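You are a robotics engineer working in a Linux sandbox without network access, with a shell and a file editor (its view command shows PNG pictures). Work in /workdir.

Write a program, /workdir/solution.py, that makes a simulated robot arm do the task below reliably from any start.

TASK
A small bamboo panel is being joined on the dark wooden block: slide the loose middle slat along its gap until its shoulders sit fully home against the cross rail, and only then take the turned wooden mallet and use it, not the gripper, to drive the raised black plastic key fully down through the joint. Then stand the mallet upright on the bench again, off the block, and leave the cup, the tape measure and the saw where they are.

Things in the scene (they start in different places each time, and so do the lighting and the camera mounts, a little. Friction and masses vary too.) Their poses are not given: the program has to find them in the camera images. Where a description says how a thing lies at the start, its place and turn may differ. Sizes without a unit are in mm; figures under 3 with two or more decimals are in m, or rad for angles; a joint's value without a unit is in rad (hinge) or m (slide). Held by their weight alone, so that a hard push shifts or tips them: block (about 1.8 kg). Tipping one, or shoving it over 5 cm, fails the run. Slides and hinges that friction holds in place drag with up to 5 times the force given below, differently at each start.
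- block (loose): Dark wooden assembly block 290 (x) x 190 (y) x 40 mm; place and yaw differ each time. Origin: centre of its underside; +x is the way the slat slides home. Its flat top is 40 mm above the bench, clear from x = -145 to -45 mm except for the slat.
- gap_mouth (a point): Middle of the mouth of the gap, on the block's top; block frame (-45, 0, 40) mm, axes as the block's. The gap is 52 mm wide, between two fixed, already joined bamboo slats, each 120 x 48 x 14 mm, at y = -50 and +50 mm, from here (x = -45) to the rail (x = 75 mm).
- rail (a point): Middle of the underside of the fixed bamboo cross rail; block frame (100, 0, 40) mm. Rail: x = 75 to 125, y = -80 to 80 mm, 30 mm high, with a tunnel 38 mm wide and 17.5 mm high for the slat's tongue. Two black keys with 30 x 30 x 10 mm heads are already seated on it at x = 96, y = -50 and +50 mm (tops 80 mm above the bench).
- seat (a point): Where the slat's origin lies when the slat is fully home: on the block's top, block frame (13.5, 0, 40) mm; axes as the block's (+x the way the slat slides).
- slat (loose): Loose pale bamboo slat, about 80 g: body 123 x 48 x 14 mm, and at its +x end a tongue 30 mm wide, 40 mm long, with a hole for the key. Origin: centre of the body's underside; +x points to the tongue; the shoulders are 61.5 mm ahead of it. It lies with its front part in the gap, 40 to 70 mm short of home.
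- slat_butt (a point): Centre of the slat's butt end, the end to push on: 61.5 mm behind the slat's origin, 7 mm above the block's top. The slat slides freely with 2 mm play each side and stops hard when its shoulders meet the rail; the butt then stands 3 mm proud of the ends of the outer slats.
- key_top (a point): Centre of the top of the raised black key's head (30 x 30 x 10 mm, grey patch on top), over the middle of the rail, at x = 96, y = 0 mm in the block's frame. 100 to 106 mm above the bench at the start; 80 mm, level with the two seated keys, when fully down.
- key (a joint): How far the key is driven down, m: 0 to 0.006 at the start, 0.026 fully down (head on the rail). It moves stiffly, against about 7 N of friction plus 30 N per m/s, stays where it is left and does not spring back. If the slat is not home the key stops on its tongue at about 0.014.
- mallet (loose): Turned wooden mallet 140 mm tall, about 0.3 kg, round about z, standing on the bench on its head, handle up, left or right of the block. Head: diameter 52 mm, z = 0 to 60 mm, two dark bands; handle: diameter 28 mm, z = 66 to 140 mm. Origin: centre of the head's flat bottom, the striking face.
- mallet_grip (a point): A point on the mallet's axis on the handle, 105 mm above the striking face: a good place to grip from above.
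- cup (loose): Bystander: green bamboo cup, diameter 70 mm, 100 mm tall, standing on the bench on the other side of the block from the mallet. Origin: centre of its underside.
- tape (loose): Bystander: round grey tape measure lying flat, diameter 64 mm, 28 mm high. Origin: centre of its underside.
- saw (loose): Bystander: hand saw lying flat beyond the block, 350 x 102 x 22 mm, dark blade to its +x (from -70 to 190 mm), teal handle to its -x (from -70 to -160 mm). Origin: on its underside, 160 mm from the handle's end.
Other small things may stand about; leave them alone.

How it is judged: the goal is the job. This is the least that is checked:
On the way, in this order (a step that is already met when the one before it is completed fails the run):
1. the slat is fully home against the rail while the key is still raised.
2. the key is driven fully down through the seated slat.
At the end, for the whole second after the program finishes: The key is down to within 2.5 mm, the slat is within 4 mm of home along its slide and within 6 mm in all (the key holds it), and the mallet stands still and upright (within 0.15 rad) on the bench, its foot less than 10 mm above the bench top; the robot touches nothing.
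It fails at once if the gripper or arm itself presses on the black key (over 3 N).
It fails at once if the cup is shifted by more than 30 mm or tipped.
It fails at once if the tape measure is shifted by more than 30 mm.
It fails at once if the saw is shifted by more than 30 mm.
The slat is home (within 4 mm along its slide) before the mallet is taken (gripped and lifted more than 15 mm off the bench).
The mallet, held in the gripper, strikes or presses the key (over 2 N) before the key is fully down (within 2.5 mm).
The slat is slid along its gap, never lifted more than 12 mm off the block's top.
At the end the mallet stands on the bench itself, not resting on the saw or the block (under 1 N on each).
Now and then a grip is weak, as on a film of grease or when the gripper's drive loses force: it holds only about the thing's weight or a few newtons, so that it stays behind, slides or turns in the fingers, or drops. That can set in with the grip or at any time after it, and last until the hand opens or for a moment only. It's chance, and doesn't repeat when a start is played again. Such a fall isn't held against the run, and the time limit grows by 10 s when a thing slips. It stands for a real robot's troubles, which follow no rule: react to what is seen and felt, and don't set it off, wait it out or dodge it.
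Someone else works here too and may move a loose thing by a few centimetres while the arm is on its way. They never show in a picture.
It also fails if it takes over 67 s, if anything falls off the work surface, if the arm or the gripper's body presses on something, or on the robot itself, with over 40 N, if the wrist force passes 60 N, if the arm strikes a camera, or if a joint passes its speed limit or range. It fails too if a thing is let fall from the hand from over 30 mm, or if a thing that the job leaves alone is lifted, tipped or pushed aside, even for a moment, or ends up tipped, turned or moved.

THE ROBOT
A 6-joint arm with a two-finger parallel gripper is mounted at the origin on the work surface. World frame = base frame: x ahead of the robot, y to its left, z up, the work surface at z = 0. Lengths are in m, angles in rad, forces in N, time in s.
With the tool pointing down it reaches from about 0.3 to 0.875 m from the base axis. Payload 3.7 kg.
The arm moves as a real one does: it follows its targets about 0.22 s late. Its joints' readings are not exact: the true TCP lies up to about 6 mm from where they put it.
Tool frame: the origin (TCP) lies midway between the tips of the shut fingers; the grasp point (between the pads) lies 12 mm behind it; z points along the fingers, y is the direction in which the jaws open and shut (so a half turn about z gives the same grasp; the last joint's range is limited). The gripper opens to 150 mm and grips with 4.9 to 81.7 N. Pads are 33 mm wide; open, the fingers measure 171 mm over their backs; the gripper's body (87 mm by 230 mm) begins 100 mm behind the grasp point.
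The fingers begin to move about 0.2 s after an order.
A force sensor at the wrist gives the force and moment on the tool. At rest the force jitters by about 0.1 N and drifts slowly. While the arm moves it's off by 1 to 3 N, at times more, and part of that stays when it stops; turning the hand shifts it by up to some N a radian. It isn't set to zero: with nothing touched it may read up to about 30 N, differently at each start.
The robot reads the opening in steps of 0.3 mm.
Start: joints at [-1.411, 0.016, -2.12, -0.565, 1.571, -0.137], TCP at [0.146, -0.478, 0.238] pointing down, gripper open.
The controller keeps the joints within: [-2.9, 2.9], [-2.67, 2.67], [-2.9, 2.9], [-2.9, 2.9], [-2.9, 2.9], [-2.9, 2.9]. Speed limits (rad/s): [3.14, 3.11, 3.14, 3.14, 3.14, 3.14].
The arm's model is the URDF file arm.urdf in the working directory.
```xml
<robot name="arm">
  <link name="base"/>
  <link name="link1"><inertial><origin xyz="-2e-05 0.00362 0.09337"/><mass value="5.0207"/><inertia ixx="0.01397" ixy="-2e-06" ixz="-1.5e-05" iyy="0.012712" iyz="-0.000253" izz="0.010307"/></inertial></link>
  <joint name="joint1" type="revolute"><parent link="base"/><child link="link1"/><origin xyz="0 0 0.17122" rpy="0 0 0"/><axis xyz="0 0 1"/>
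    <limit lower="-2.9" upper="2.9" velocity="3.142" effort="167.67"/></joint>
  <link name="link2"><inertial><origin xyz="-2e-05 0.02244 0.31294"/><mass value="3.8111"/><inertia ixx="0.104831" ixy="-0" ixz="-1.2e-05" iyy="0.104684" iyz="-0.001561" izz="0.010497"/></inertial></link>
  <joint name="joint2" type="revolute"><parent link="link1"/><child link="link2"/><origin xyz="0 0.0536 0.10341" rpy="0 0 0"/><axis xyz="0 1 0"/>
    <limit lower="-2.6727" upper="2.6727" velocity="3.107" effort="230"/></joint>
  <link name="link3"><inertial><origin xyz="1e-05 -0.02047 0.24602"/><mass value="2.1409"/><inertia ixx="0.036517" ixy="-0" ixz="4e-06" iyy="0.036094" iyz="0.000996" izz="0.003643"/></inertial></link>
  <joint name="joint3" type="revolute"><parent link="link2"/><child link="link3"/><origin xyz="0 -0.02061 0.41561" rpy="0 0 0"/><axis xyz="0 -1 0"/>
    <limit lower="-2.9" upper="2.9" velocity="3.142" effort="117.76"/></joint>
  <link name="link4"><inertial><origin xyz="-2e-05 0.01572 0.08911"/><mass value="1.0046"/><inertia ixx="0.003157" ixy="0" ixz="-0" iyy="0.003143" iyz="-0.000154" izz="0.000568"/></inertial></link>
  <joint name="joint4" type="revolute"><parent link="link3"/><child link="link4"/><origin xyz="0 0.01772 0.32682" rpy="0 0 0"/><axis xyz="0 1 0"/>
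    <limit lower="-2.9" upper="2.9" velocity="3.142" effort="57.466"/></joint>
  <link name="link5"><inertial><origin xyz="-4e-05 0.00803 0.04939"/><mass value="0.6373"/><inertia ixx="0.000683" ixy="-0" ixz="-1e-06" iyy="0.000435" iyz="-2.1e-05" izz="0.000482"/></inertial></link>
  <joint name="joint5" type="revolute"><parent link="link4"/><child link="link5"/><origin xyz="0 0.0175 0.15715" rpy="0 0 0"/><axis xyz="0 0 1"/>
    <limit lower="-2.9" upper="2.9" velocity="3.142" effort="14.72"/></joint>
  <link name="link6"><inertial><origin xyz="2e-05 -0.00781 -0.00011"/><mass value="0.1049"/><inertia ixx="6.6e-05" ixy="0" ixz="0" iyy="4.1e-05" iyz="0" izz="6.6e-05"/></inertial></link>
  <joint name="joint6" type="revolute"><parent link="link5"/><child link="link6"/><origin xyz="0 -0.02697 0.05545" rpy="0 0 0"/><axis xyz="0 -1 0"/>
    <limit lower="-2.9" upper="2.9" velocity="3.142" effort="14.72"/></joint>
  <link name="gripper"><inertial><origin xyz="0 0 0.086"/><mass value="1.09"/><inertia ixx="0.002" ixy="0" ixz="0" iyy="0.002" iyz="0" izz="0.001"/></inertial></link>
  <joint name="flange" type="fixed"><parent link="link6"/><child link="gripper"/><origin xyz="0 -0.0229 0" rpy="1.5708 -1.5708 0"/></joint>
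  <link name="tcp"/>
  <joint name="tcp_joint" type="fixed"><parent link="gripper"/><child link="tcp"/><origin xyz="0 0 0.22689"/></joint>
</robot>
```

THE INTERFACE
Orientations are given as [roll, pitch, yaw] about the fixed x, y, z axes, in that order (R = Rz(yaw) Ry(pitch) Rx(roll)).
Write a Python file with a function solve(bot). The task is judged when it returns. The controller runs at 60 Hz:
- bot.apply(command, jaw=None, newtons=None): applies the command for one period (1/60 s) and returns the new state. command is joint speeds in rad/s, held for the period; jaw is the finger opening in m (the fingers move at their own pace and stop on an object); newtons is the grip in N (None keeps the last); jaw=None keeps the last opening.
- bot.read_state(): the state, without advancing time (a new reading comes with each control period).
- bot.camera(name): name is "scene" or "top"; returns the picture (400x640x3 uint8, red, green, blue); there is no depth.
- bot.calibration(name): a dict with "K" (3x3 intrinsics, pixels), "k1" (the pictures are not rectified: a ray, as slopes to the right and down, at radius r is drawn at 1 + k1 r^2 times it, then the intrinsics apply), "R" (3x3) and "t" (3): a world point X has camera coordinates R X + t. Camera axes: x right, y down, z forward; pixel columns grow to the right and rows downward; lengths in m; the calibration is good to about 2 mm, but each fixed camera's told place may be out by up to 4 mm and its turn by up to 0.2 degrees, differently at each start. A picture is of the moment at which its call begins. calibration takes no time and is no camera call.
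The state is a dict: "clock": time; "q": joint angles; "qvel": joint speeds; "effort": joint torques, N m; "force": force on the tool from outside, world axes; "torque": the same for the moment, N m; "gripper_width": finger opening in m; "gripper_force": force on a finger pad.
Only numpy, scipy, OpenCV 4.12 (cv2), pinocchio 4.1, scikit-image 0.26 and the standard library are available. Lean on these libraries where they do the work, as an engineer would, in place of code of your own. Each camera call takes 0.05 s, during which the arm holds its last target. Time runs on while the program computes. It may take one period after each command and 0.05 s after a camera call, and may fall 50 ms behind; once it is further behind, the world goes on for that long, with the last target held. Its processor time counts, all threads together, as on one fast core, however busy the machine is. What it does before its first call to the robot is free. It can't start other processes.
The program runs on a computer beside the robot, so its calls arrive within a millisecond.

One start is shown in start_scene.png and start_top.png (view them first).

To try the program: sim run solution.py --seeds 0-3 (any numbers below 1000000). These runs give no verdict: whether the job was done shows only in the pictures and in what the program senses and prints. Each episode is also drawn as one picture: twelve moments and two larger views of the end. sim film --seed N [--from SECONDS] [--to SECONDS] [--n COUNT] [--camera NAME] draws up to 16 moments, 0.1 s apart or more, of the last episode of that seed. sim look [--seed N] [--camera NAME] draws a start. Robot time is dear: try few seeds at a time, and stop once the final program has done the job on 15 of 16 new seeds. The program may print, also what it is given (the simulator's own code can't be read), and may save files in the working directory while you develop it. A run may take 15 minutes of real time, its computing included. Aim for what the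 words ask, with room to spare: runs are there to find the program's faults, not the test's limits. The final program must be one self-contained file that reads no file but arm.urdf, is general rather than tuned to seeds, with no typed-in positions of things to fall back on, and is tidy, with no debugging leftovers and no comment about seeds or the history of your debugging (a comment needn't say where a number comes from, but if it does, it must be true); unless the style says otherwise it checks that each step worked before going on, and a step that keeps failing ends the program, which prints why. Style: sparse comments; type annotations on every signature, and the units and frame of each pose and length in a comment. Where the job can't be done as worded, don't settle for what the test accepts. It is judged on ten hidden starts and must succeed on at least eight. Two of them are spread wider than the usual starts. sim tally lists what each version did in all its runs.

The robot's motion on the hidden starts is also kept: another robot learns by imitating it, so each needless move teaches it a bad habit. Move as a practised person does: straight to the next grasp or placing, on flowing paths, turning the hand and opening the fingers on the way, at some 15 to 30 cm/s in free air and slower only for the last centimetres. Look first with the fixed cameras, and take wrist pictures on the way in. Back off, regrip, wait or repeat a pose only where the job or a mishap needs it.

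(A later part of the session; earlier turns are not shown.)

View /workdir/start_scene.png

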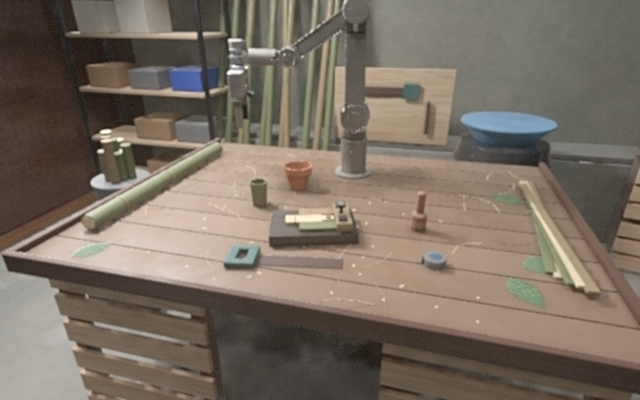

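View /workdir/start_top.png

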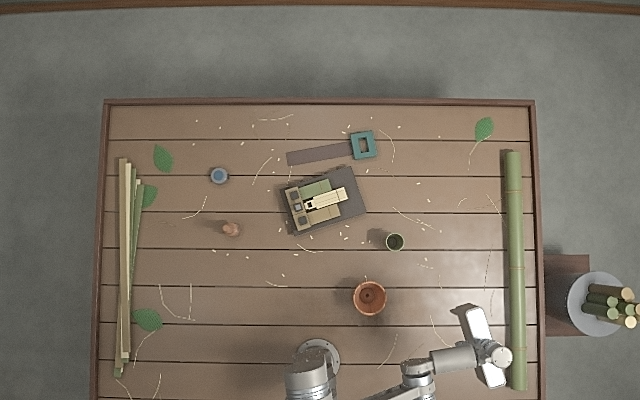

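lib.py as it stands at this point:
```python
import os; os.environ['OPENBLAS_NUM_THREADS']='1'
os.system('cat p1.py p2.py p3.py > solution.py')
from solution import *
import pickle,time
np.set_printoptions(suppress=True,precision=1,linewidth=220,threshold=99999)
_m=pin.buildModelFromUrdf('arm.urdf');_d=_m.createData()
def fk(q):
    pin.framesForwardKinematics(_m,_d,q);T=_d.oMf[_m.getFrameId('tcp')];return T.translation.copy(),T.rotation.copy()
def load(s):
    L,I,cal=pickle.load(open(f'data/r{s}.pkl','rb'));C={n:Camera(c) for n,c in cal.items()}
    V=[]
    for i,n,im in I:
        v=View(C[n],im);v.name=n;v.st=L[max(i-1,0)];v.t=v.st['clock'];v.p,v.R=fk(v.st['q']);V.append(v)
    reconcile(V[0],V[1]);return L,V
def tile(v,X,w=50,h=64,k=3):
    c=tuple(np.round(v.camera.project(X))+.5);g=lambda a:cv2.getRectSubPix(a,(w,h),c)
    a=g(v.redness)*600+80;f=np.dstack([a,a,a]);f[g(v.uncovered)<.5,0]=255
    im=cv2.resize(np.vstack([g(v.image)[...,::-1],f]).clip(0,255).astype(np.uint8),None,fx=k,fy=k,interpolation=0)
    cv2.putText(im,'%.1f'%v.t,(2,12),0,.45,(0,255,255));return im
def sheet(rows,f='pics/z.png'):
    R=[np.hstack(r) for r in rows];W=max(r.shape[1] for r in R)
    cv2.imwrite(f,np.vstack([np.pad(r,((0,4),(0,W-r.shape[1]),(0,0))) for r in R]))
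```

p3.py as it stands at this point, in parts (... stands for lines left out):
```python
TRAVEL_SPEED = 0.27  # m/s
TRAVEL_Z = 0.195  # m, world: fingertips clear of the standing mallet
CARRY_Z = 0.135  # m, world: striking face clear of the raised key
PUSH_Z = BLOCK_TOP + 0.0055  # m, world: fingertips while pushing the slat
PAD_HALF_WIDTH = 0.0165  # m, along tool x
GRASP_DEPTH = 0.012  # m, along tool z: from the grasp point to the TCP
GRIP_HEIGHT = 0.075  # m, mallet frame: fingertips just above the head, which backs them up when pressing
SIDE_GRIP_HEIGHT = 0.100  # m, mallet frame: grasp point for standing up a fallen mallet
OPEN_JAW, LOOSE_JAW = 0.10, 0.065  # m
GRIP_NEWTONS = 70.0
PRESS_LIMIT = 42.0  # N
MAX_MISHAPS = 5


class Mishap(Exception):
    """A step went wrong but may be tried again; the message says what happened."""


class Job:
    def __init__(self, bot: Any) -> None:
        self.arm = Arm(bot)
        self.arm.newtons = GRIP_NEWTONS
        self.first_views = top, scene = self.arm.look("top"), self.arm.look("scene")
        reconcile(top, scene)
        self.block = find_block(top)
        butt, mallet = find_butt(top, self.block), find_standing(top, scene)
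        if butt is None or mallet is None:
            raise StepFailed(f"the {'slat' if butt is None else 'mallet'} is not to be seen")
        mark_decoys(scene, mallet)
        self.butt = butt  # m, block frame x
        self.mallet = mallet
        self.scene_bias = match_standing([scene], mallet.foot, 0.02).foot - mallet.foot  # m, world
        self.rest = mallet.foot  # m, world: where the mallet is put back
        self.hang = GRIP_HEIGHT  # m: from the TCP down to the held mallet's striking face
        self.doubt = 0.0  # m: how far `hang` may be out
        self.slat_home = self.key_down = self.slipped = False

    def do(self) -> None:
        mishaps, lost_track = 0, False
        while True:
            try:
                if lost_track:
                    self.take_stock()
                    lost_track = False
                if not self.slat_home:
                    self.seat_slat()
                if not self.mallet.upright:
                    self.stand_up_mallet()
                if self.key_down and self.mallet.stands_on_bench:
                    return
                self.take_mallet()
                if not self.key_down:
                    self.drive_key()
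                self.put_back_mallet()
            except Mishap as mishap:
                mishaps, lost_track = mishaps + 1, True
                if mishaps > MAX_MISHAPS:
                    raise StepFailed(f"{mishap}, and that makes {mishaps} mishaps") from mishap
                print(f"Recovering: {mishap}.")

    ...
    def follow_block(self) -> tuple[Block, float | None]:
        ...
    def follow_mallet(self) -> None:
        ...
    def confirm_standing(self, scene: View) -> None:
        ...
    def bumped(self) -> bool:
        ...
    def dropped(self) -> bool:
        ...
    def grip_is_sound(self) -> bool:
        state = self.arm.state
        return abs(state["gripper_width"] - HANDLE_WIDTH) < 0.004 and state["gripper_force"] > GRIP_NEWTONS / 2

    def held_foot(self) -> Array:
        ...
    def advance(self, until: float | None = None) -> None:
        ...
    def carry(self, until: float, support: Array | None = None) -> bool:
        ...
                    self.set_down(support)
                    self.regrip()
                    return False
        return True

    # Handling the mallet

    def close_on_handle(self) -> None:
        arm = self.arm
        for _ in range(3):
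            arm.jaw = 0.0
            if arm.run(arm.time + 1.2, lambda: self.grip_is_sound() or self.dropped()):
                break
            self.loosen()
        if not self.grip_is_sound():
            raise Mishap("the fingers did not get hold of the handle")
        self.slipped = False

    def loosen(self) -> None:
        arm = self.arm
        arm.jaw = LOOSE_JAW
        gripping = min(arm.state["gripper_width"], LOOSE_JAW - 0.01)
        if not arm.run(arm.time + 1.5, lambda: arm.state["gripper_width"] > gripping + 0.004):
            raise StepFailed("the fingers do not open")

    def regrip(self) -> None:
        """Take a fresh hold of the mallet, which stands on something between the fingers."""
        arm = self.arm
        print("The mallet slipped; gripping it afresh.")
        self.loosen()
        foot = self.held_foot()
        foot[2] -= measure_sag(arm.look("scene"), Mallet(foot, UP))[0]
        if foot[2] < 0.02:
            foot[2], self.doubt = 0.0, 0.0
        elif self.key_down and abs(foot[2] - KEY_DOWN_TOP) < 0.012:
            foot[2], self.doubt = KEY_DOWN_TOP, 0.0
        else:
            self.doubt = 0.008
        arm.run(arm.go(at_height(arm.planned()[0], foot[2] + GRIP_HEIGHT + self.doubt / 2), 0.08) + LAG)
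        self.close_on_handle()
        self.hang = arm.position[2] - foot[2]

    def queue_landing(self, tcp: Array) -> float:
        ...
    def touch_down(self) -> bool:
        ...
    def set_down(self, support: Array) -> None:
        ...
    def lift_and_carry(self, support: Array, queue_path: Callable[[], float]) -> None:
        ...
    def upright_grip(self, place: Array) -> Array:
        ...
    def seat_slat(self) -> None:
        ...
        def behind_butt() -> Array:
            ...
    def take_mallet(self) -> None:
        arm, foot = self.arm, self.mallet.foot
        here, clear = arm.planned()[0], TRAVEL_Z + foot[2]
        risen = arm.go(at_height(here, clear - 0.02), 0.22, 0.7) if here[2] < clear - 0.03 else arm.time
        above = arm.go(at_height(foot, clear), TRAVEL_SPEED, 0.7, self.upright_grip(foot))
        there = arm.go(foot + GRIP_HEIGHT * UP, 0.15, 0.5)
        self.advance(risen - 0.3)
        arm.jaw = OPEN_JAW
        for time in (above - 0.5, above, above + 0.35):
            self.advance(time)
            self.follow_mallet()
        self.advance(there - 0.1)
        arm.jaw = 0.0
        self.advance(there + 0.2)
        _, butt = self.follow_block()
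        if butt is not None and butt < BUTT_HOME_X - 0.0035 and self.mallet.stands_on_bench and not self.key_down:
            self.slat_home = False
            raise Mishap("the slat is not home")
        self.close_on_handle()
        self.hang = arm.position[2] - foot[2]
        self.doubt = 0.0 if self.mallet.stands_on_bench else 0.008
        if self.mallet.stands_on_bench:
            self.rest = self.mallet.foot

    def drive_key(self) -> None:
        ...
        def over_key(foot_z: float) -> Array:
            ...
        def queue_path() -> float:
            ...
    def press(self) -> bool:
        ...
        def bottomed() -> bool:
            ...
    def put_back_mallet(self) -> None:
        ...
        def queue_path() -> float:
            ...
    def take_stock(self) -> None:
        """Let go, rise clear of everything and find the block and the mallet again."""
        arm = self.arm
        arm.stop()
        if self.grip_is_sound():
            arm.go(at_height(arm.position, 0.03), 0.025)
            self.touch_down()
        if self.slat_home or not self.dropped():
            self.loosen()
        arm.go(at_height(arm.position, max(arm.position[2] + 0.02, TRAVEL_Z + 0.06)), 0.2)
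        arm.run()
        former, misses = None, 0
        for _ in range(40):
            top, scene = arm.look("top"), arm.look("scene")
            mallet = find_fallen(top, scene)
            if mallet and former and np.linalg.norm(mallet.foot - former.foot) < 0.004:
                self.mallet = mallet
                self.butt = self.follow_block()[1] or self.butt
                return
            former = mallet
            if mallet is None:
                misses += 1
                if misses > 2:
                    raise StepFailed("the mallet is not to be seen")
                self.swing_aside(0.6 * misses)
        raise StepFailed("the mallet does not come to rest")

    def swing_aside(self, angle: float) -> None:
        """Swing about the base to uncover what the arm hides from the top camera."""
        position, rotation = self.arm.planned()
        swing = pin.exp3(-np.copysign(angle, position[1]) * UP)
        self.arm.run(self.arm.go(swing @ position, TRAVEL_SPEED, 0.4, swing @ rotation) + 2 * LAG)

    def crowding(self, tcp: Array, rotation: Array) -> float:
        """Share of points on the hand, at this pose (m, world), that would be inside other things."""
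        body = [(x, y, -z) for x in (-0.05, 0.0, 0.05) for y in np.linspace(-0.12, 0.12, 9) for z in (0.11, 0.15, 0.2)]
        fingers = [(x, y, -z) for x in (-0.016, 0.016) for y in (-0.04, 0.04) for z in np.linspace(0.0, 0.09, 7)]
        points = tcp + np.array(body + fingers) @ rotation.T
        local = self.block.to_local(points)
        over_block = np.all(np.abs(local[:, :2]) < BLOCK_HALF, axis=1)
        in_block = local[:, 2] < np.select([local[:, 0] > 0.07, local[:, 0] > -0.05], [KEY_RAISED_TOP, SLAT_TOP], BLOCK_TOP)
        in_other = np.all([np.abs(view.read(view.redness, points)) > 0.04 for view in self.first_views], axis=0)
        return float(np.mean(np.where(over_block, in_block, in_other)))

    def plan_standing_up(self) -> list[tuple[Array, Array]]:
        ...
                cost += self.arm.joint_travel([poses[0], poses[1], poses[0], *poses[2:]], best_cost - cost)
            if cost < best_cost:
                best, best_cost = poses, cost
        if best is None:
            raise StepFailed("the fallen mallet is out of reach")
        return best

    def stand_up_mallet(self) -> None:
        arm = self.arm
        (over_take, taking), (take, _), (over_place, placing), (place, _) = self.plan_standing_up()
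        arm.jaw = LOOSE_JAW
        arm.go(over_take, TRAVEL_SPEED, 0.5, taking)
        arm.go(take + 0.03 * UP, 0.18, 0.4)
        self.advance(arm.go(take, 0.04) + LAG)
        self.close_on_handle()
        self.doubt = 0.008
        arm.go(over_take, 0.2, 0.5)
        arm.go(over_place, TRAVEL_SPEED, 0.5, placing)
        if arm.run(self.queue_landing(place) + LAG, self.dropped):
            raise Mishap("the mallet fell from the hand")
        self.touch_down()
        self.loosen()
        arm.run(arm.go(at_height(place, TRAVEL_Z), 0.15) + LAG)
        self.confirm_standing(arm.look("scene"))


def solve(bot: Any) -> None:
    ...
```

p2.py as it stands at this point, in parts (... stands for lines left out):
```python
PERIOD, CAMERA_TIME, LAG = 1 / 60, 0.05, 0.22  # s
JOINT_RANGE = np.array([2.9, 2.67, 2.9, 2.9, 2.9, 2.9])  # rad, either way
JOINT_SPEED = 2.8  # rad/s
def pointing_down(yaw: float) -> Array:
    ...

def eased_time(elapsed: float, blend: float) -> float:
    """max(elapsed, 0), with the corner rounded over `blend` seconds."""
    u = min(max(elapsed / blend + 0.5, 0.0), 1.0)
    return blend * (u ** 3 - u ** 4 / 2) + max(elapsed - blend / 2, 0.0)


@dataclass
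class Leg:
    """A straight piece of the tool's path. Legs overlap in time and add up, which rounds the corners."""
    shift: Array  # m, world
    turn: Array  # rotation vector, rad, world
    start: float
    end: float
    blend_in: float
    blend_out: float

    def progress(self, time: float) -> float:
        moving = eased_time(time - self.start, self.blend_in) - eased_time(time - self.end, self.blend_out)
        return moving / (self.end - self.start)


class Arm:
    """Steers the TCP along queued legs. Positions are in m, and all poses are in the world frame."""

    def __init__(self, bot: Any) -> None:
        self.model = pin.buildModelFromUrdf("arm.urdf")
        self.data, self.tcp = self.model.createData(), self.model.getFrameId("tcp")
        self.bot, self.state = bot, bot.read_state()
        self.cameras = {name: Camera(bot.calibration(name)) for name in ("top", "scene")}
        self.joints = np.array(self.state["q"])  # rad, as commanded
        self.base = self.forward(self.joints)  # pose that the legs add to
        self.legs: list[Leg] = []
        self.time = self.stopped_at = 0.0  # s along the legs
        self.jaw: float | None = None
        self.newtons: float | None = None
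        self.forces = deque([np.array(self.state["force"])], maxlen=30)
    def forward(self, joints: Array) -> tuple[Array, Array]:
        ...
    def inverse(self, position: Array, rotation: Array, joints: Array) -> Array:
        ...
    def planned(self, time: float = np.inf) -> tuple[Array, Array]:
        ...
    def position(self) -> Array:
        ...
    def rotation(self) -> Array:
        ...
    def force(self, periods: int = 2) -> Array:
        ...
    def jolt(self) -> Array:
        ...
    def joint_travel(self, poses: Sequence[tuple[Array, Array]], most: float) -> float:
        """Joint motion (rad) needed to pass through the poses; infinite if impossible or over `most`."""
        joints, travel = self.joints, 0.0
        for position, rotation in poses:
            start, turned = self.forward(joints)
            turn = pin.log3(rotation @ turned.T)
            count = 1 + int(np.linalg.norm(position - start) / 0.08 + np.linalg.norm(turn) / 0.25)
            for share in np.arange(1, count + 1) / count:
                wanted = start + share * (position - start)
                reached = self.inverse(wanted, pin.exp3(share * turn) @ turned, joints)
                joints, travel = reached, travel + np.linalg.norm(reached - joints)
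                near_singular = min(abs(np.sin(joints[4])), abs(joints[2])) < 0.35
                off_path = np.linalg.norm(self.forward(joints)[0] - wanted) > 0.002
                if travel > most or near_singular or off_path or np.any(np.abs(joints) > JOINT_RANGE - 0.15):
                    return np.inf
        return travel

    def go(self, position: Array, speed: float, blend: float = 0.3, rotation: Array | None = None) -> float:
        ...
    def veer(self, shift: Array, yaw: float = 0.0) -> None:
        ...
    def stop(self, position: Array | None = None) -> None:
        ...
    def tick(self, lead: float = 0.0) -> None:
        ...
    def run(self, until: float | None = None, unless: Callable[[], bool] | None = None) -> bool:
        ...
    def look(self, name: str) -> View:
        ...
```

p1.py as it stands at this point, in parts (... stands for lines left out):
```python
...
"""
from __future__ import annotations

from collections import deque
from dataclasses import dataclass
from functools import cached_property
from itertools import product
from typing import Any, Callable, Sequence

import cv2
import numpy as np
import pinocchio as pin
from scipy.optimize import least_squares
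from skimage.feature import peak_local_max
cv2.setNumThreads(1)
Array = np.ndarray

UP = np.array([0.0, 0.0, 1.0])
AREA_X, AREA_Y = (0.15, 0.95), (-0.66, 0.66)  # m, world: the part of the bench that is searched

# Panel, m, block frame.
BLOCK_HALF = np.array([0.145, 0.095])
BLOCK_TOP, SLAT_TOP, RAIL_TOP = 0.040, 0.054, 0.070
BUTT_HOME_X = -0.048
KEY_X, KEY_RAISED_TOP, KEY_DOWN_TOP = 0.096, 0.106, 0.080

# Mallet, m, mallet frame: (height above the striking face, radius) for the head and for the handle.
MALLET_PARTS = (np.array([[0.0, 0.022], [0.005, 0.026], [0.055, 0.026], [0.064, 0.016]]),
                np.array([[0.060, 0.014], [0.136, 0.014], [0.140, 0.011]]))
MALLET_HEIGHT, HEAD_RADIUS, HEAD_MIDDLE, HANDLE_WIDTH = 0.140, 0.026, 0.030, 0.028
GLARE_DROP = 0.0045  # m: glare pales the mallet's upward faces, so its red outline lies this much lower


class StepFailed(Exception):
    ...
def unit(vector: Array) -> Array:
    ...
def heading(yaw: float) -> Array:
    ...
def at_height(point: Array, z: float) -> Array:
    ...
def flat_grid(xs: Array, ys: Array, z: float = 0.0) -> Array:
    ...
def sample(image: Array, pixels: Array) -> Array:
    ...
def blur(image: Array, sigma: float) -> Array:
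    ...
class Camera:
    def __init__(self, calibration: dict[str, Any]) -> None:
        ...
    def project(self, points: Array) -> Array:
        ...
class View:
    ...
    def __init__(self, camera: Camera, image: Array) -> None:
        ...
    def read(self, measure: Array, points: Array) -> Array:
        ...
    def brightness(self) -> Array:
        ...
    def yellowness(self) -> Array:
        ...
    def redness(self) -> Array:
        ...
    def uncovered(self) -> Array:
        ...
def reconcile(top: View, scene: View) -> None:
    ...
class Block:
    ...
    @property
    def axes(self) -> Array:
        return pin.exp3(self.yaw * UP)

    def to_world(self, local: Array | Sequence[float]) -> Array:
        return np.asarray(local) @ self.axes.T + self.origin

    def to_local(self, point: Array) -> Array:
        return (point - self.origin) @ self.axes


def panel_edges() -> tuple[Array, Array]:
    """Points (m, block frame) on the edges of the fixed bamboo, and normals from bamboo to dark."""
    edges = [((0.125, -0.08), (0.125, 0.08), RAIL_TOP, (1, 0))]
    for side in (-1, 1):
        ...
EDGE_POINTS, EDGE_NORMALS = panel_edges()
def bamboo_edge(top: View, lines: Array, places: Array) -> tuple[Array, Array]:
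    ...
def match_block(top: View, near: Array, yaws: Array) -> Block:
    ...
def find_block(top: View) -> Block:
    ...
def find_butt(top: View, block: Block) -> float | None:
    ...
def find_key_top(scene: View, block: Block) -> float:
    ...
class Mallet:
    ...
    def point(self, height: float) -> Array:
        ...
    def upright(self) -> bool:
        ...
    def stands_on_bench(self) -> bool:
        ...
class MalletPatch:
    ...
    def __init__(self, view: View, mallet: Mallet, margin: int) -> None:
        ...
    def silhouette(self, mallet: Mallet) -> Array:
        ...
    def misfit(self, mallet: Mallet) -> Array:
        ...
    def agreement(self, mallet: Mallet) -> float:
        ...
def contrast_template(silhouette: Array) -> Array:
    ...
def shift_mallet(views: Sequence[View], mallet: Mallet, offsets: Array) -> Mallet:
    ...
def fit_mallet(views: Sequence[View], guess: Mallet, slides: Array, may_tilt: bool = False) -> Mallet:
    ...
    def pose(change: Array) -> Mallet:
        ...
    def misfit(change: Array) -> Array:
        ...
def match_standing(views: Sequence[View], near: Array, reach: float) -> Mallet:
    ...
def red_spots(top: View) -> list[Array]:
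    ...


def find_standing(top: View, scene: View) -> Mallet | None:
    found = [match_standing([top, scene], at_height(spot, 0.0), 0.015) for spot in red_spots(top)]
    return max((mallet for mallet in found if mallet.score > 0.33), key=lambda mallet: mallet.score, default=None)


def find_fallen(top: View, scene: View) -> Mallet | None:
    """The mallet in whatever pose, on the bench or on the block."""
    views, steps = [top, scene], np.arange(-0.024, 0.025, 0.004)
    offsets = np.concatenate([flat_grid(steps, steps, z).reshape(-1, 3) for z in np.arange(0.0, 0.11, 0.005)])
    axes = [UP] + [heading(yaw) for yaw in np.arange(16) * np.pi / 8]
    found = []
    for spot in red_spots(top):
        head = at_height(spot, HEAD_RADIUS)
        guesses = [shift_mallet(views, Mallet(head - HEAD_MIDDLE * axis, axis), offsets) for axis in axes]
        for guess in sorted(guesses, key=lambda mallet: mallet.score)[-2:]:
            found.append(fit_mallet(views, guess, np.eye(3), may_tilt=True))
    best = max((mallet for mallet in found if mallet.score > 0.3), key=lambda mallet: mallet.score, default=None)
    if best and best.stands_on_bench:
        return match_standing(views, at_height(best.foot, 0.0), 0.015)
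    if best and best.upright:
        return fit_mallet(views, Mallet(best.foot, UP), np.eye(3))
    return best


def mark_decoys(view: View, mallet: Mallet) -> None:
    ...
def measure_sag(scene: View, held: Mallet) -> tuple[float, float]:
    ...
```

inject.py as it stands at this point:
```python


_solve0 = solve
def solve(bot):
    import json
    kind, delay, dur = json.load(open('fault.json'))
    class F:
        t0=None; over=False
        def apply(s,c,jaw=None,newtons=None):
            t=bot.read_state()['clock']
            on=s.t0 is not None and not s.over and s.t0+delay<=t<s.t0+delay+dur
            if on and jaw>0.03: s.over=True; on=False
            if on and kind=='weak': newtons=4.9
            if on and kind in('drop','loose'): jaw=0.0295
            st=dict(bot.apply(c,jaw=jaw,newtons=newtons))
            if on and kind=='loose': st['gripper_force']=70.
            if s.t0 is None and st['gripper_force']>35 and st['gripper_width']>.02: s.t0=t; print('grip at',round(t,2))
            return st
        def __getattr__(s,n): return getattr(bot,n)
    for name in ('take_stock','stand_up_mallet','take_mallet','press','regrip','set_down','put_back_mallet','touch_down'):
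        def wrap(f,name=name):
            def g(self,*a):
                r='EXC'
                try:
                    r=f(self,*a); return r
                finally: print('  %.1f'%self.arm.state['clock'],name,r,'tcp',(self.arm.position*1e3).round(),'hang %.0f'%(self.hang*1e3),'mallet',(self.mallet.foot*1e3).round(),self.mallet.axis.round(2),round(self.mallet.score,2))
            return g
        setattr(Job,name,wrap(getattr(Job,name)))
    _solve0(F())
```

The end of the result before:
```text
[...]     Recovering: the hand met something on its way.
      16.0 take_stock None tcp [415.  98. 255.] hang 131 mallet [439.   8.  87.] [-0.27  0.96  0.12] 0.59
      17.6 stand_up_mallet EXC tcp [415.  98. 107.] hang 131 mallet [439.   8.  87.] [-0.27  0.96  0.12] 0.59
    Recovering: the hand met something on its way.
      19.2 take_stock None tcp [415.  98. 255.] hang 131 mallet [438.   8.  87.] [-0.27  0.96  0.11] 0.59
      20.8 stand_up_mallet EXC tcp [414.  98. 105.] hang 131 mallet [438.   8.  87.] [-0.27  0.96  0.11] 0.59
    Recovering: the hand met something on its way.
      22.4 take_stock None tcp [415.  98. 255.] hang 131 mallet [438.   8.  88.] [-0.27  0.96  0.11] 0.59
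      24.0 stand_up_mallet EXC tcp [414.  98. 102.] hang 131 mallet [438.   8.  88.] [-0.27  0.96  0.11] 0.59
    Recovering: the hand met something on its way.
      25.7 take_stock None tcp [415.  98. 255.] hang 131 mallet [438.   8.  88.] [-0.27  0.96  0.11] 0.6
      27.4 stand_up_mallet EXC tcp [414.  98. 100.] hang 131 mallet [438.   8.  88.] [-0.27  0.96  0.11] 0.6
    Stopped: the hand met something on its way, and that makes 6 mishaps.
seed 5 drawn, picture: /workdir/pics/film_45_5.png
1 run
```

```bash
cd /workdir; cat > v.py <<'E'
from lib import *
import sys
rows=[]
for a in sys.argv[1:]:
    s,t0,t1,x,y=map(float,a.split(','));L,V=load(int(s))
    vs=[v for v in V if t0<v.t<t1];vs=vs if len(vs)<=7 else vs[:3]+vs[-4:]
    rows.append([tile(v,np.array([x,y,.06]),90,76,3) for v in vs])
sheet(rows)
E
python3 v.py 10,9.2,99,.45,.1 5,10,16.1,.44,.05
```

View /workdir/pics/z.png

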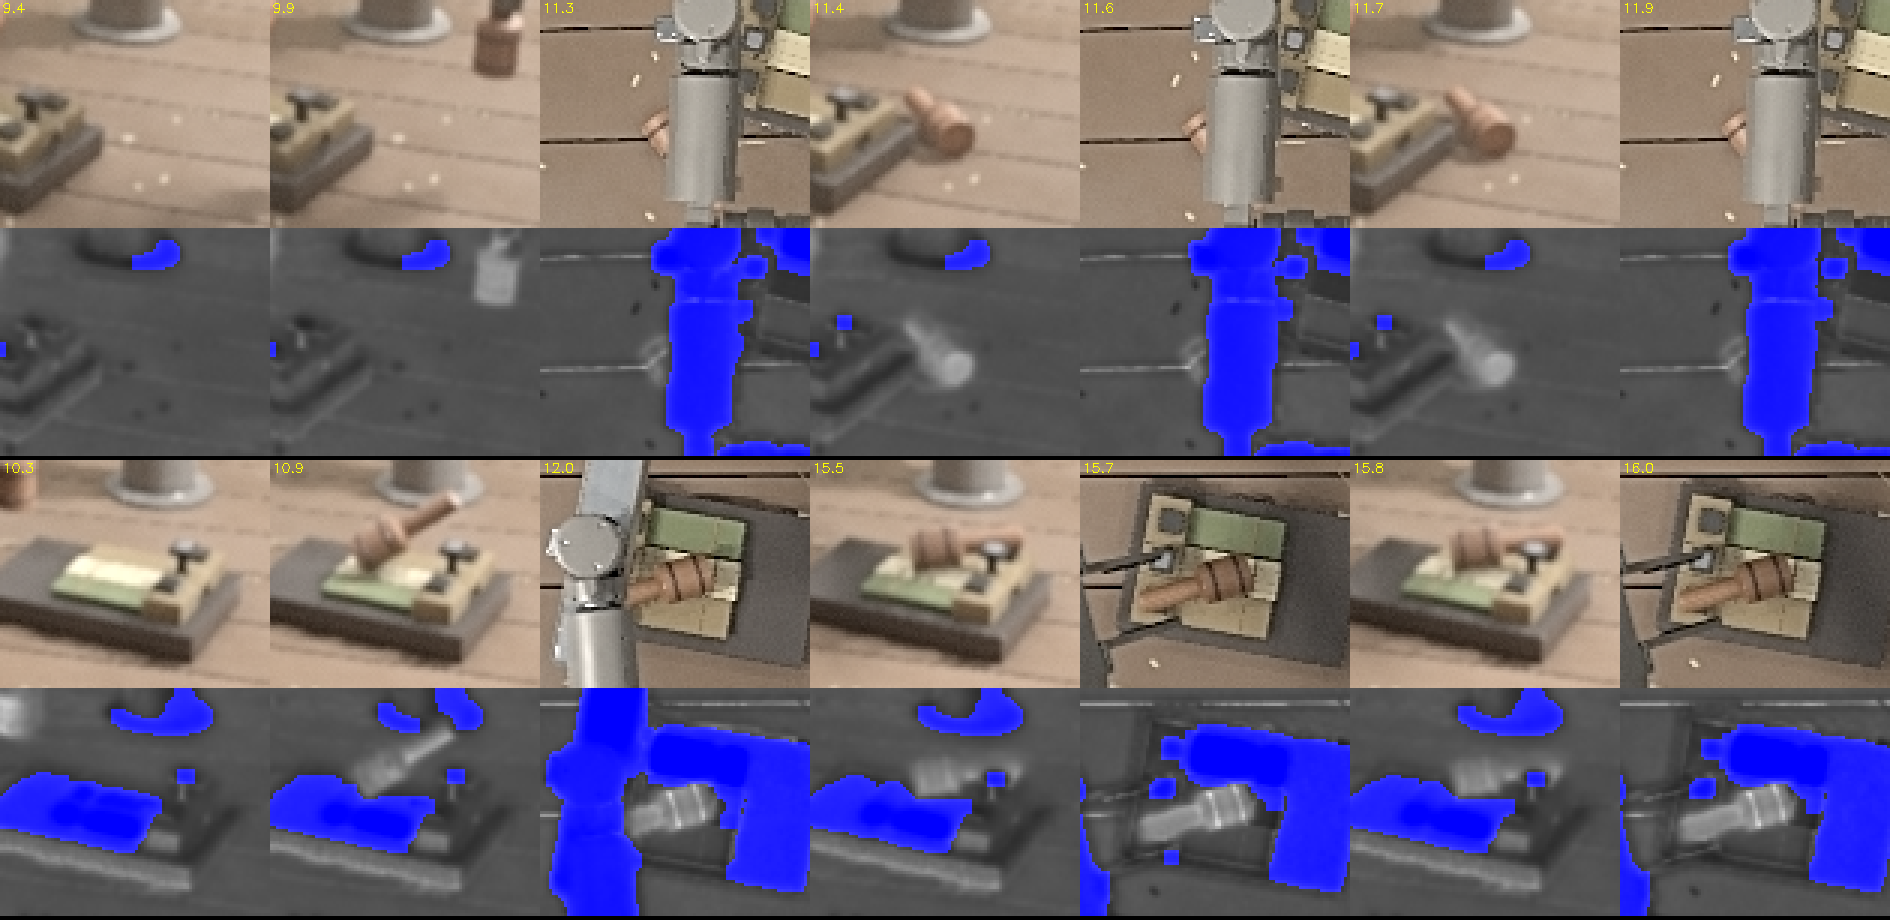

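```bash
cd /workdir; cat > t6.py <<'E'
from lib import *
def mk(s):
    L,I,cal=pickle.load(open(f'data/r{s}.pkl','rb'))
    class B:
        def read_state(s):return L[-1]
        def apply(s,*a,**k):return L[-1]
        def calibration(s,n):return cal[n]
        def camera(s,n):return I[n=='scene'][2]
    return Job(B())
if __name__=='__main__':
  j=mk(10);j.mallet=Mallet(np.array([.454,.122,.028]),unit(np.array([-.83,-.56,-.02])))
  print(j.arm.joints)
  def jt(poses,most):
    a=j.arm;q=a.joints;o=[]
    for p,R in poses:
        s,T=a.forward(q);w=pin.log3(R@T.T)
        for u in np.linspace(0,1,15):q=a.inverse(s+u*(p-s),pin.exp3(u*w)@T,q)
        o.append(q)
    print(o[0],o[1],o[3],o[4]);return np.inf
  j.arm.joint_travel=jt
  try:j.plan_standing_up()
  except StepFailed:pass
E
python3 t6.py | awk 'NR%2'
```

```text
[-0.1  0.1 -2.  -0.5  1.6  1.5]
[-0.6 -1.5 -2.8 -0.1  2.3  2.1] [-0.5 -2.5 -3.5  0.2  2.2  2.2] [ 0.7 -4.7 -5.2  1.9  1.2  2.8] [ 0.7 -4.4 -4.9  1.8  1.2  2.8]
[-0.6 -1.5 -2.8 -0.1  2.3  2.1] [-0.5 -2.5 -3.5  0.2  2.2  2.2] [ 0.9 -4.4 -4.3  1.9  0.8  2. ] [ 0.9 -4.  -4.2  1.7  0.8  2. ]
[-0.6 -1.5 -2.8 -0.1  2.3  2.1] [-0.5 -2.5 -3.5  0.2  2.2  2.2] [ 0.7 -3.8 -3.7  1.   1.1  0.5] [ 0.7 -3.2 -3.8  0.3  1.1  0.5]
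[-0.6 -1.5 -2.8 -0.1  2.3  2.1] [-0.5 -2.5 -3.5  0.2  2.2  2.2] [ 0.2 -3.9 -3.6  1.3  2.2  5.6] [ 0.2 -3.3 -3.7  0.5  2.2  5.6]
[-0.6 -1.5 -2.8 -0.1  2.3  2.1] [-0.5 -2.5 -3.5  0.2  2.2  2.2] [ 0.2 -4.5 -4.4  2.1  2.3  4.1] [ 0.2 -4.1 -4.2  1.9  2.3  4.1]
[-0.6 -1.5 -2.8 -0.1  2.3  2.1] [-0.5 -2.5 -3.5  0.2  2.2  2.2] [ 0.4 -4.7 -5.2  1.9  1.8  3.4] [ 0.4 -4.4 -4.9  1.9  1.8  3.4]
[-0.6 -1.7 -2.8  0.1  2.3 -1.1] [-0.5 -2.5 -3.5  0.2  2.2 -0.9] [ 0.7 -4.7 -5.2  1.9  1.2 -0.3] [ 0.7 -4.4 -4.9  1.8  1.2 -0.3]
[-0.6 -1.7 -2.8  0.1  2.3 -1.1] [-0.5 -2.5 -3.5  0.2  2.2 -0.9] [ 0.9 -4.4 -4.3  1.9  0.8 -1.2] [ 0.9 -4.  -4.2  1.7  0.8 -1.2]
[-0.6 -1.7 -2.8  0.1  2.3 -1.1] [-0.5 -2.5 -3.5  0.2  2.2 -0.9] [ 0.7 -3.8 -3.7  1.   1.1 -2.7] [ 0.7 -3.2 -3.8  0.3  1.1 -2.7]
[-0.6 -1.7 -2.8  0.1  2.3 -1.1] [-0.5 -2.5 -3.5  0.2  2.2 -0.9] [ 0.2 -3.9 -3.6  1.3  2.2  2.4] [ 0.2 -3.3 -3.7  0.5  2.2  2.4]
[-0.6 -1.7 -2.8  0.1  2.3 -1.1] [-0.5 -2.5 -3.5  0.2  2.2 -0.9] [ 0.2 -4.5 -4.4  2.1  2.3  1. ] [ 0.2 -4.1 -4.2  1.9  2.3  1. ]
[-0.6 -1.7 -2.8  0.1  2.3 -1.1] [-0.5 -2.5 -3.5  0.2  2.2 -0.9] [ 0.4 -4.7 -5.2  1.9  1.8  0.2] [ 0.4 -4.4 -4.9  1.9  1.8  0.2]
[-0.3  0.  -3.  -1.8  1.9  2.3] [-0.3 -4.2 -3.   2.4  1.9  2.3] [ 0.7  1.5 -5.6 -4.4  1.2  2.9] [ 0.7  1.8 -5.3 -4.5  1.2  2.9]
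[-0.3  0.  -3.  -1.8  1.9  2.3] [-0.3 -4.2 -3.   2.4  1.9  2.3] [ 0.9  1.9 -4.4 -4.2  0.6  2.2] [ 0.9  2.2 -4.3 -4.4  0.6  2.2]
[-0.3  0.  -3.  -1.8  1.9  2.3] [-0.3 -4.2 -3.   2.4  1.9  2.3] [ 0.8  2.9 -3.8 -6.   0.9  0.4] [ 0.8  3.2 -4.  -6.6  0.9  0.4]
[-0.3  0.  -3.  -1.8  1.9  2.3] [-0.3 -4.2 -3.   2.4  1.9  2.3] [ 0.1  2.8 -3.6 -5.7  2.4  5.6] [ 0.1  3.3 -3.9 -6.4  2.4  5.6]
[-0.3  0.  -3.  -1.8  1.9  2.3] [-0.3 -4.2 -3.   2.4  1.9  2.3] [ 0.1  1.8 -4.5 -4.   2.5  3.8] [ 0.1  2.1 -4.4 -4.2  2.5  3.8]
[-0.3  0.  -3.  -1.8  1.9  2.3] [-0.3 -4.2 -3.   2.4  1.9  2.3] [ 0.4  1.5 -5.6 -4.4  1.8  3.3] [ 0.4  1.8 -5.3 -4.4  1.8  3.3]
[-0.3  0.  -3.  -1.8  1.9 -0.8] [-0.3 -4.2 -3.   2.4  1.9 -0.8] [ 0.7  1.5 -5.6 -4.4  1.2 -0.2] [ 0.7  1.8 -5.3 -4.5  1.2 -0.2]
[-0.3  0.  -3.  -1.8  1.9 -0.8] [-0.3 -4.2 -3.   2.4  1.9 -0.8] [ 0.9  1.9 -4.4 -4.2  0.6 -0.9] [ 0.9  2.2 -4.3 -4.4  0.6 -0.9]
[-0.3  0.  -3.  -1.8  1.9 -0.8] [-0.3 -4.2 -3.   2.4  1.9 -0.8] [ 0.8  2.9 -3.8 -6.   0.9 -2.8] [ 0.8  3.2 -4.  -6.6  0.9 -2.8]
[-0.3  0.  -3.  -1.8  1.9 -0.8] [-0.3 -4.2 -3.   2.4  1.9 -0.8] [ 0.1  2.8 -3.6 -5.7  2.4  2.5] [ 0.1  3.3 -3.9 -6.4  2.4  2.5]
[-0.3  0.  -3.  -1.8  1.9 -0.8] [-0.3 -4.2 -3.   2.4  1.9 -0.8] [ 0.1  1.8 -4.5 -4.   2.5  0.7] [ 0.1  2.1 -4.4 -4.2  2.5  0.7]
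[-0.3  0.  -3.  -1.8  1.9 -0.8] [-0.3 -4.2 -3.   2.4  1.9 -0.8] [ 0.4  1.5 -5.6 -4.4  1.8  0.1] [ 0.4  1.8 -5.3 -4.4  1.8  0.1]
[-0.1 -0.3 -2.7 -1.1  1.7  2.4] [-0.1  1.4 -3.  -3.   1.7  2.4] [ 0.7  1.2 -0.1  1.5  1.2  3. ] [ 0.7  1.2 -0.5  1.2  1.2  3. ]
[-0.1 -0.3 -2.7 -1.1  1.7  2.4] [-0.1  1.4 -3.  -3.   1.7  2.4] [ 1.   0.5 -1.6  0.5  0.4  2.6] [ 1.   0.7 -1.7  0.1  0.4  2.6]
[-0.1 -0.3 -2.7 -1.1  1.7  2.4] [-0.1  1.4 -3.  -3.   1.7  2.4] [ 0.8  1.3 -2.3 -3.2  0.8  0.2] [ 0.8  1.6 -2.  -3.3  0.8  0.2]
[-0.1 -0.3 -2.7 -1.1  1.7  2.4] [-0.1  1.4 -3.  -3.   1.7  2.4] [ 0.   1.3 -2.4 -3.2  2.6  5.9] [ 0.   1.7 -2.1 -3.3  2.6  5.9]
[-0.1 -0.3 -2.7 -1.1  1.7  2.4] [-0.1  1.4 -3.  -3.   1.7  2.4] [ 0.1  0.5 -1.5  0.7  2.6  3.5] [ 0.1  0.7 -1.7  0.3  2.6  3.5]
[-0.1 -0.3 -2.7 -1.1  1.7  2.4] [-0.1  1.4 -3.  -3.   1.7  2.4] [ 0.4  1.2 -0.2  1.5  1.9  3.2] [ 0.4  1.2 -0.5  1.2  1.9  3.2]
[-0.1 -0.3 -2.7 -1.1  1.7 -0.7] [-0.1  1.4 -3.  -3.   1.7 -0.7] [ 0.7  1.2 -0.1  1.5  1.2 -0.1] [ 0.7  1.2 -0.5  1.2  1.2 -0.1]
[-0.1 -0.3 -2.7 -1.1  1.7 -0.7] [-0.1  1.4 -3.  -3.   1.7 -0.7] [ 1.   0.5 -1.6  0.5  0.4 -0.5] [ 1.   0.7 -1.7  0.1  0.4 -0.5]
[-0.1 -0.3 -2.7 -1.1  1.7 -0.7] [-0.1  1.4 -3.  -3.   1.7 -0.7] [ 0.8  1.3 -2.3 -3.2  0.8 -2.9] [ 0.8  1.6 -2.  -3.3  0.8 -2.9]
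[-0.1 -0.3 -2.7 -1.1  1.7 -0.7] [-0.1  1.4 -3.  -3.   1.7 -0.7] [ 0.   1.3 -2.4 -3.2  2.6  2.7] [ 0.   1.7 -2.1 -3.3  2.6  2.7]
[-0.1 -0.3 -2.7 -1.1  1.7 -0.7] [-0.1  1.4 -3.  -3.   1.7 -0.7] [ 0.1  0.5 -1.5  0.7  2.6  0.4] [ 0.1  0.7 -1.7  0.3  2.6  0.4]
[-0.1 -0.3 -2.7 -1.1  1.7 -0.7] [-0.1  1.4 -3.  -3.   1.7 -0.7] [ 0.4  1.2 -0.2  1.5  1.9  0.1] [ 0.4  1.2 -0.5  1.2  1.9  0.1]
```

```bash
cd /workdir; python3 - <<'E'
s=open('p3.py').read()
a=s.index('    def crowding');b=s.index('def solve')
s=s[:a]+'''    def crowding(self, points: Array) -> float:
        """How many points (m, world) seem to be inside other things; infinite if in the bench or the block."""
        if np.any(points[:, 2] < self.block.height_at(points) + 0.004):
            return np.inf
        filled = [np.abs(view.read(view.redness, points)) > 0.04 for view in self.first_views]
        return float(np.sum(np.all(filled, axis=0) & (self.block.height_at(points) == 0.0)))

    def pickups(self) -> Iterator[tuple[float, Pickup]]:
        """Ways, with their costs, to stand the fallen mallet up, or else to lay it where that can be done."""
        mallet = self.mallet
        jaw_axis, slant = unit(np.cross(mallet.axis, UP)), np.arccos(mallet.axis[2])
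        for (height, width), lean, side in product(SIDE_GRIPS, (0.75, 0.5, 0.0), (1, -1)):
            fingers = pin.exp3(-lean * jaw_axis) @ -UP
            taking = np.column_stack([np.cross(side * jaw_axis, fingers), side * jaw_axis, fingers])
            take = mallet.point(height) + GRASP_DEPTH * fingers
            take[2] = max(take[2], 0.008 + PAD_HALF_WIDTH * np.sin(lean))
            hand = hand_points(width)
            take_cost = 3.0 * self.crowding(take + hand @ taking.T) + (-3.0 * lean if lean else 15.0)
            for yaw in np.arange(12) * np.pi / 6:
                turn = pin.exp3(yaw * UP) @ pin.exp3((slant if lean else slant - np.pi / 2) * jaw_axis)
                placed, cost = Mallet(self.rest, turn @ mallet.axis), take_cost
                if not placed.upright:
                    if placed.axis @ unit(self.rest) < 0.2:  # the hand cannot lean in towards the base
                        continue
                    placed.foot = self.rest + HEAD_RADIUS * UP - HEAD_MIDDLE * placed.axis
                    cost += 3.0 * self.crowding(np.linspace(placed.foot, placed.point(MALLET_HEIGHT + 0.02), 8))
                place, placing = placed.foot + turn @ (take - mallet.foot), turn @ taking
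                cost += 3.0 * self.crowding(place + hand[hand[:, 2] < -0.04] @ placing.T)
                yield cost, Pickup(take, taking, place, placing, width)

    def choose_pickup(self) -> Pickup:
        best, best_cost = None, np.inf
        for cost, pickup in sorted(self.pickups(), key=lambda option: option[0]):
            if cost < best_cost:
                over_take, take, over_place, place = pickup.poses()
                cost += self.arm.joint_travel([over_take, take, over_take, over_place, place], best_cost - cost)
            if cost < best_cost:
                best, best_cost = pickup, cost
        if best is None:
            raise StepFailed("the fallen mallet cannot be reached")
        return best

    def pick_up_fallen_mallet(self) -> None:
        arm, pickup = self.arm, self.choose_pickup()
        (over_take, taking), (take, _), (over_place, placing), (place, _) = pickup.poses()
        arm.jaw = pickup.width + JAW_PLAY
        arm.go(over_take, TRAVEL_SPEED, 0.5, taking)
        arm.go(take + 0.03 * UP, 0.18, 0.4)
        self.advance(arm.go(take, 0.04) + LAG)
        self.close_on(pickup.width)
        self.doubt = 0.008
        arm.go(over_take, 0.2, 0.5)
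        arm.go(over_place, TRAVEL_SPEED, 0.5, placing)
        if arm.run(self.queue_landing(place) + LAG, self.dropped):
            raise Mishap("the mallet fell from the hand")
        self.touch_down()
        self.loosen()
        self.take_stock()


'''+s[b:]
s=s.replace('''class Job:
''','''@dataclass
class Pickup:
    """A way to move the fallen mallet: TCP positions (m) and tool rotations, world frame."""
    take: Array
    taking: Array
    place: Array
    placing: Array
    width: float  # m: of the part that is gripped

    def poses(self) -> list[tuple[Array, Array]]:
        return [(at_height(self.take, TRAVEL_Z), self.taking), (self.take, self.taking),
                (self.place + CARRY_Z * UP, self.placing), (self.place, self.placing)]


def hand_points(width: float) -> Array:
    """Points (m, tool frame) on the hand and on the way of its fingers as they close to `width` (m)."""
    spread = np.linspace(width / 2, (width + JAW_PLAY) / 2 + 0.011, 3)
    fingers = product((-PAD_HALF_WIDTH, 0.0, PAD_HALF_WIDTH), (*spread, *-spread), np.linspace(-0.09, 0.0, 7))
    body = product((-0.05, 0.0, 0.05), np.linspace(-0.12, 0.12, 9), (-0.11, -0.15, -0.2))
    return np.array([*fingers, *body])


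class Job:
''')
s=s.replace('''SIDE_GRIP_HEIGHT = 0.100  # m, mallet frame: grasp point for standing up a fallen mallet
OPEN_JAW, LOOSE_JAW = 0.10, 0.065  # m
''','''SIDE_GRIPS = ((0.100, HANDLE_WIDTH), (0.035, 2 * HEAD_RADIUS))  # m, mallet frame: (height, width), if fallen
OPEN_JAW = 0.10  # m
JAW_PLAY = 0.036  # m: opening beyond the gripped width that lets go
''')
s=s.replace("def close_on_handle(self) -> None:\n        arm = self.arm\n","def close_on(self, width: float) -> None:\n        \"\"\"Grip a part of the mallet that is `width` (m) across.\"\"\"\n        arm, self.width = self.arm, width\n").replace("close_on_handle()","close_on(HANDLE_WIDTH)").replace("hold of the handle","hold of the mallet")
s=s.replace('abs(state["gripper_width"] - HANDLE_WIDTH)','abs(state["gripper_width"] - self.width)')
s=s.replace("arm.jaw = LOOSE_JAW","arm.jaw = self.width + JAW_PLAY").replace("LOOSE_JAW - 0.01","arm.jaw - 0.01")
s=s.replace("        self.hang = GRIP_HEIGHT  #","        self.width = HANDLE_WIDTH  # m: of the part that is gripped\n        self.hang = GRIP_HEIGHT  #")
s=s.replace('''                if not self.mallet.upright:
                    self.stand_up_mallet()
''','''                self.stand_up_mallet()
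''')
s=s.replace('''    def pick_up_fallen_mallet''','''    def stand_up_mallet(self) -> None:
        for _ in range(3):
            if not self.mallet.upright:
                self.pick_up_fallen_mallet()
        if not self.mallet.upright:
            raise StepFailed("the fallen mallet could not be stood up")

    def pick_up_fallen_mallet''')
s=s.replace('''            mallet = find_fallen(top, scene)
''','''            mallet = find_fallen(top, scene, 0.3 if misses else 0.4)
''')
open('p3.py','w').write(s)
s=open('p1.py').read()
s=s.replace("Callable, Sequence","Callable, Iterator, Sequence")
s=s.replace("def find_fallen(top: View, scene: View)","def find_fallen(top: View, scene: View, least_score: float)").replace("if mallet.score > 0.3), key","if mallet.score > least_score), key")
s=s.replace('''    def to_local(self, point: Array) -> Array:
        return (point - self.origin) @ self.axes
''','''    def height_at(self, points: Array) -> Array:
        """Height (m) of the block and what is on it, within 6 mm of each point's (m, world) plumb line."""
        local = ((points - self.origin) @ self.axes)[:, :2]
        return np.max([top * np.all(np.abs(local - (x, 0.0)) < np.add(half, 0.006), axis=1)
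                       for x, half, top in BLOCK_BOXES], axis=0)
''')
s=s.replace("BLOCK_HALF = np.array([0.145, 0.095])\n","").replace('''0.096, 0.106, 0.080
''','''0.096, 0.106, 0.080
BLOCK_BOXES = ((0.0, (0.145, 0.095), BLOCK_TOP), (0.015, (0.063, 0.074), SLAT_TOP),  # centre x, half sizes, top
               (0.100, (0.025, 0.080), KEY_DOWN_TOP), (KEY_X, (0.020, 0.020), KEY_RAISED_TOP + 0.005))
''')
open('p1.py','w').write(s)
s=open('p2.py').read()
s=s.replace('''                if travel > most or near_singular or off_path or np.any(np.abs(joints) > JOINT_RANGE - 0.15):
''','''                wrist_low = self.data.oMi[4].translation[2] < 0.2
                near_limit = np.any(np.abs(joints) > JOINT_RANGE - 0.15)
                if travel > most or near_singular or off_path or wrist_low or near_limit:
''')
open('p2.py','w').write(s)
E
sed -i "s/'stand_up_mallet'/'pick_up_fallen_mallet'/" inject.py
cat > t7.py <<'E'
from t6 import *
j=mk(10);a=j.arm
for z in (.045,.2):
  q=a.joints
  for r in (.5,.45,.4,.36,.33,.3):
    for _ in range(5):q=a.inverse(np.array([r,0,z]),pointing_down(-1.5),q)
    a.forward(q);print(z,r,q.round(2).tolist(),a.data.oMi[4].translation*1e3)
for p in ((.454,.16),(.35,-.3),(.7,.3),(.33,.05)):
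  for yaw in np.arange(8)*np.pi/4:
    j.mallet=Mallet(np.array([*p,.026]),heading(yaw));t=time.time()
    try:k=j.choose_pickup();print(p,round(yaw,1),k.taking[:,2],k.placing[:,2],k.width,round(time.time()-t,2))
    except StepFailed:print(p,round(yaw,1),'none')
E
python3 t7.py
```

```text
0.045 0.5 [-0.14, 0.51, -2.38, -1.32, 1.57, 1.36] [287.   11.7 321.8]
0.045 0.45 [-0.15, 0.47, -2.54, -1.43, 1.57, 1.35] [237.2  14.9 321.8]
0.045 0.4 [-0.17, 0.45, -2.69, -1.57, 1.57, 1.33] [187.5  19.  321.8]
0.045 0.36 [-0.19, 0.47, -2.82, -1.72, 1.57, 1.31] [147.9  23.1 321.8]
0.045 0.33 [-0.21, 0.53, -2.92, -1.88, 1.57, 1.29] [118.4  26.8 321.8]
0.045 0.3 [-0.23, 0.79, -3.07, -2.29, 1.57, 1.27] [ 89.   31.3 321.8]
0.2 0.5 [-0.14, 0.08, -2.19, -0.71, 1.57, 1.36] [287.   11.7 476.8]
0.2 0.45 [-0.15, -0.04, -2.32, -0.71, 1.57, 1.35] [237.2  14.9 476.8]
0.2 0.4 [-0.17, -0.17, -2.43, -0.69, 1.57, 1.33] [187.5  19.  476.8]
0.2 0.36 [-0.19, -0.3, -2.51, -0.64, 1.57, 1.31] [147.9  23.1 476.8]
0.2 0.33 [-0.21, -0.4, -2.56, -0.59, 1.57, 1.29] [118.4  26.8 476.8]
0.2 0.3 [-0.23, -0.52, -2.6, -0.51, 1.57, 1.27] [ 89.   31.3 476.8]
(0.454, 0.16) 0.0 [-0.7  0.  -0.7] [-0.6  0.4 -0.7] 0.052 0.17
(0.454, 0.16) 0.8 [-0.5 -0.5 -0.7] [-0.5  0.5 -0.7] 0.052 0.18
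(0.454, 0.16) 1.6 [-0.  -0.7 -0.7] [-0.4  0.6 -0.7] 0.052 0.08
(0.454, 0.16) 2.4 [ 0.5 -0.5 -0.7] [-0.7  0.2 -0.7] 0.028 0.08
(0.454, 0.16) 3.1 [ 0.  0. -1.] [ 0.  0. -1.] 0.028 0.09
(0.454, 0.16) 3.9 [ 0.  0. -1.] [ 0.  0. -1.] 0.028 0.1
(0.454, 0.16) 4.7 [ 0.   0.5 -0.9] [ 0.4 -0.8 -0.5] 0.052 0.05
(0.454, 0.16) 5.5 [-0.3  0.3 -0.9] [ 0.6 -0.6 -0.5] 0.052 0.06
(0.35, -0.3) 0.0 [-0.5  0.  -0.9] [-0.4  0.8 -0.5] 0.052 0.09
(0.35, -0.3) 0.8 [-0.5 -0.5 -0.7] [-0.5  0.5 -0.7] 0.052 0.08
(0.35, -0.3) 1.6 [ 0.  0. -1.] [ 0.  0. -1.] 0.052 0.06
(0.35, -0.3) 2.4 [ 0.  0. -1.] [ 0.  0. -1.] 0.052 0.06
(0.35, -0.3) 3.1 [ 0.  0. -1.] [ 0.  0. -1.] 0.052 0.13
(0.35, -0.3) 3.9 [ 0.5  0.5 -0.7] [-0.2 -0.7 -0.7] 0.052 0.19
(0.35, -0.3) 4.7 [ 0.   0.7 -0.7] [-0.  -0.7 -0.7] 0.052 0.13
(0.35, -0.3) 5.5 [-0.3  0.3 -0.9] [-0.6  0.6 -0.5] 0.052 0.15
(0.7, 0.3) 0.0 [ 0.  0. -1.] [ 0.  0. -1.] 0.028 0.11
(0.7, 0.3) 0.8 [ 0.  0. -1.] [ 0.  0. -1.] 0.028 0.12
(0.7, 0.3) 1.6 [-0.  -0.5 -0.9] [-0.9  0.  -0.5] 0.052 0.1
(0.7, 0.3) 2.4 [ 0.3 -0.3 -0.9] [-0.6  0.6 -0.5] 0.052 0.12
(0.7, 0.3) 3.1 [ 0.  0. -1.] [ 0.  0. -1.] 0.028 0.13
(0.7, 0.3) 3.9 [ 0.  0. -1.] [ 0.  0. -1.] 0.028 0.16
(0.7, 0.3) 4.7 [ 0.   0.7 -0.7] [ 0.4 -0.6 -0.7] 0.028 0.14
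(0.7, 0.3) 5.5 [-0.3  0.3 -0.9] [ 0.2 -0.8 -0.5] 0.052 0.15
(0.33, 0.05) 0.0 [-0.5  0.  -0.9] [-0.4  0.8 -0.5] 0.052 0.07
(0.33, 0.05) 0.8 [-0.5 -0.5 -0.7] [-0.5  0.5 -0.7] 0.052 0.17
(0.33, 0.05) 1.6 [-0.  -0.7 -0.7] [-0.4  0.6 -0.7] 0.052 0.13
(0.33, 0.05) 2.4 none
(0.33, 0.05) 3.1 none
(0.33, 0.05) 3.9 none
(0.33, 0.05) 4.7 [ 0.   0.7 -0.7] [-0.  -0.7 -0.7] 0.052 0.08
(0.33, 0.05) 5.5 [-0.3  0.3 -0.9] [ 0.6 -0.6 -0.5] 0.052 0.07
```

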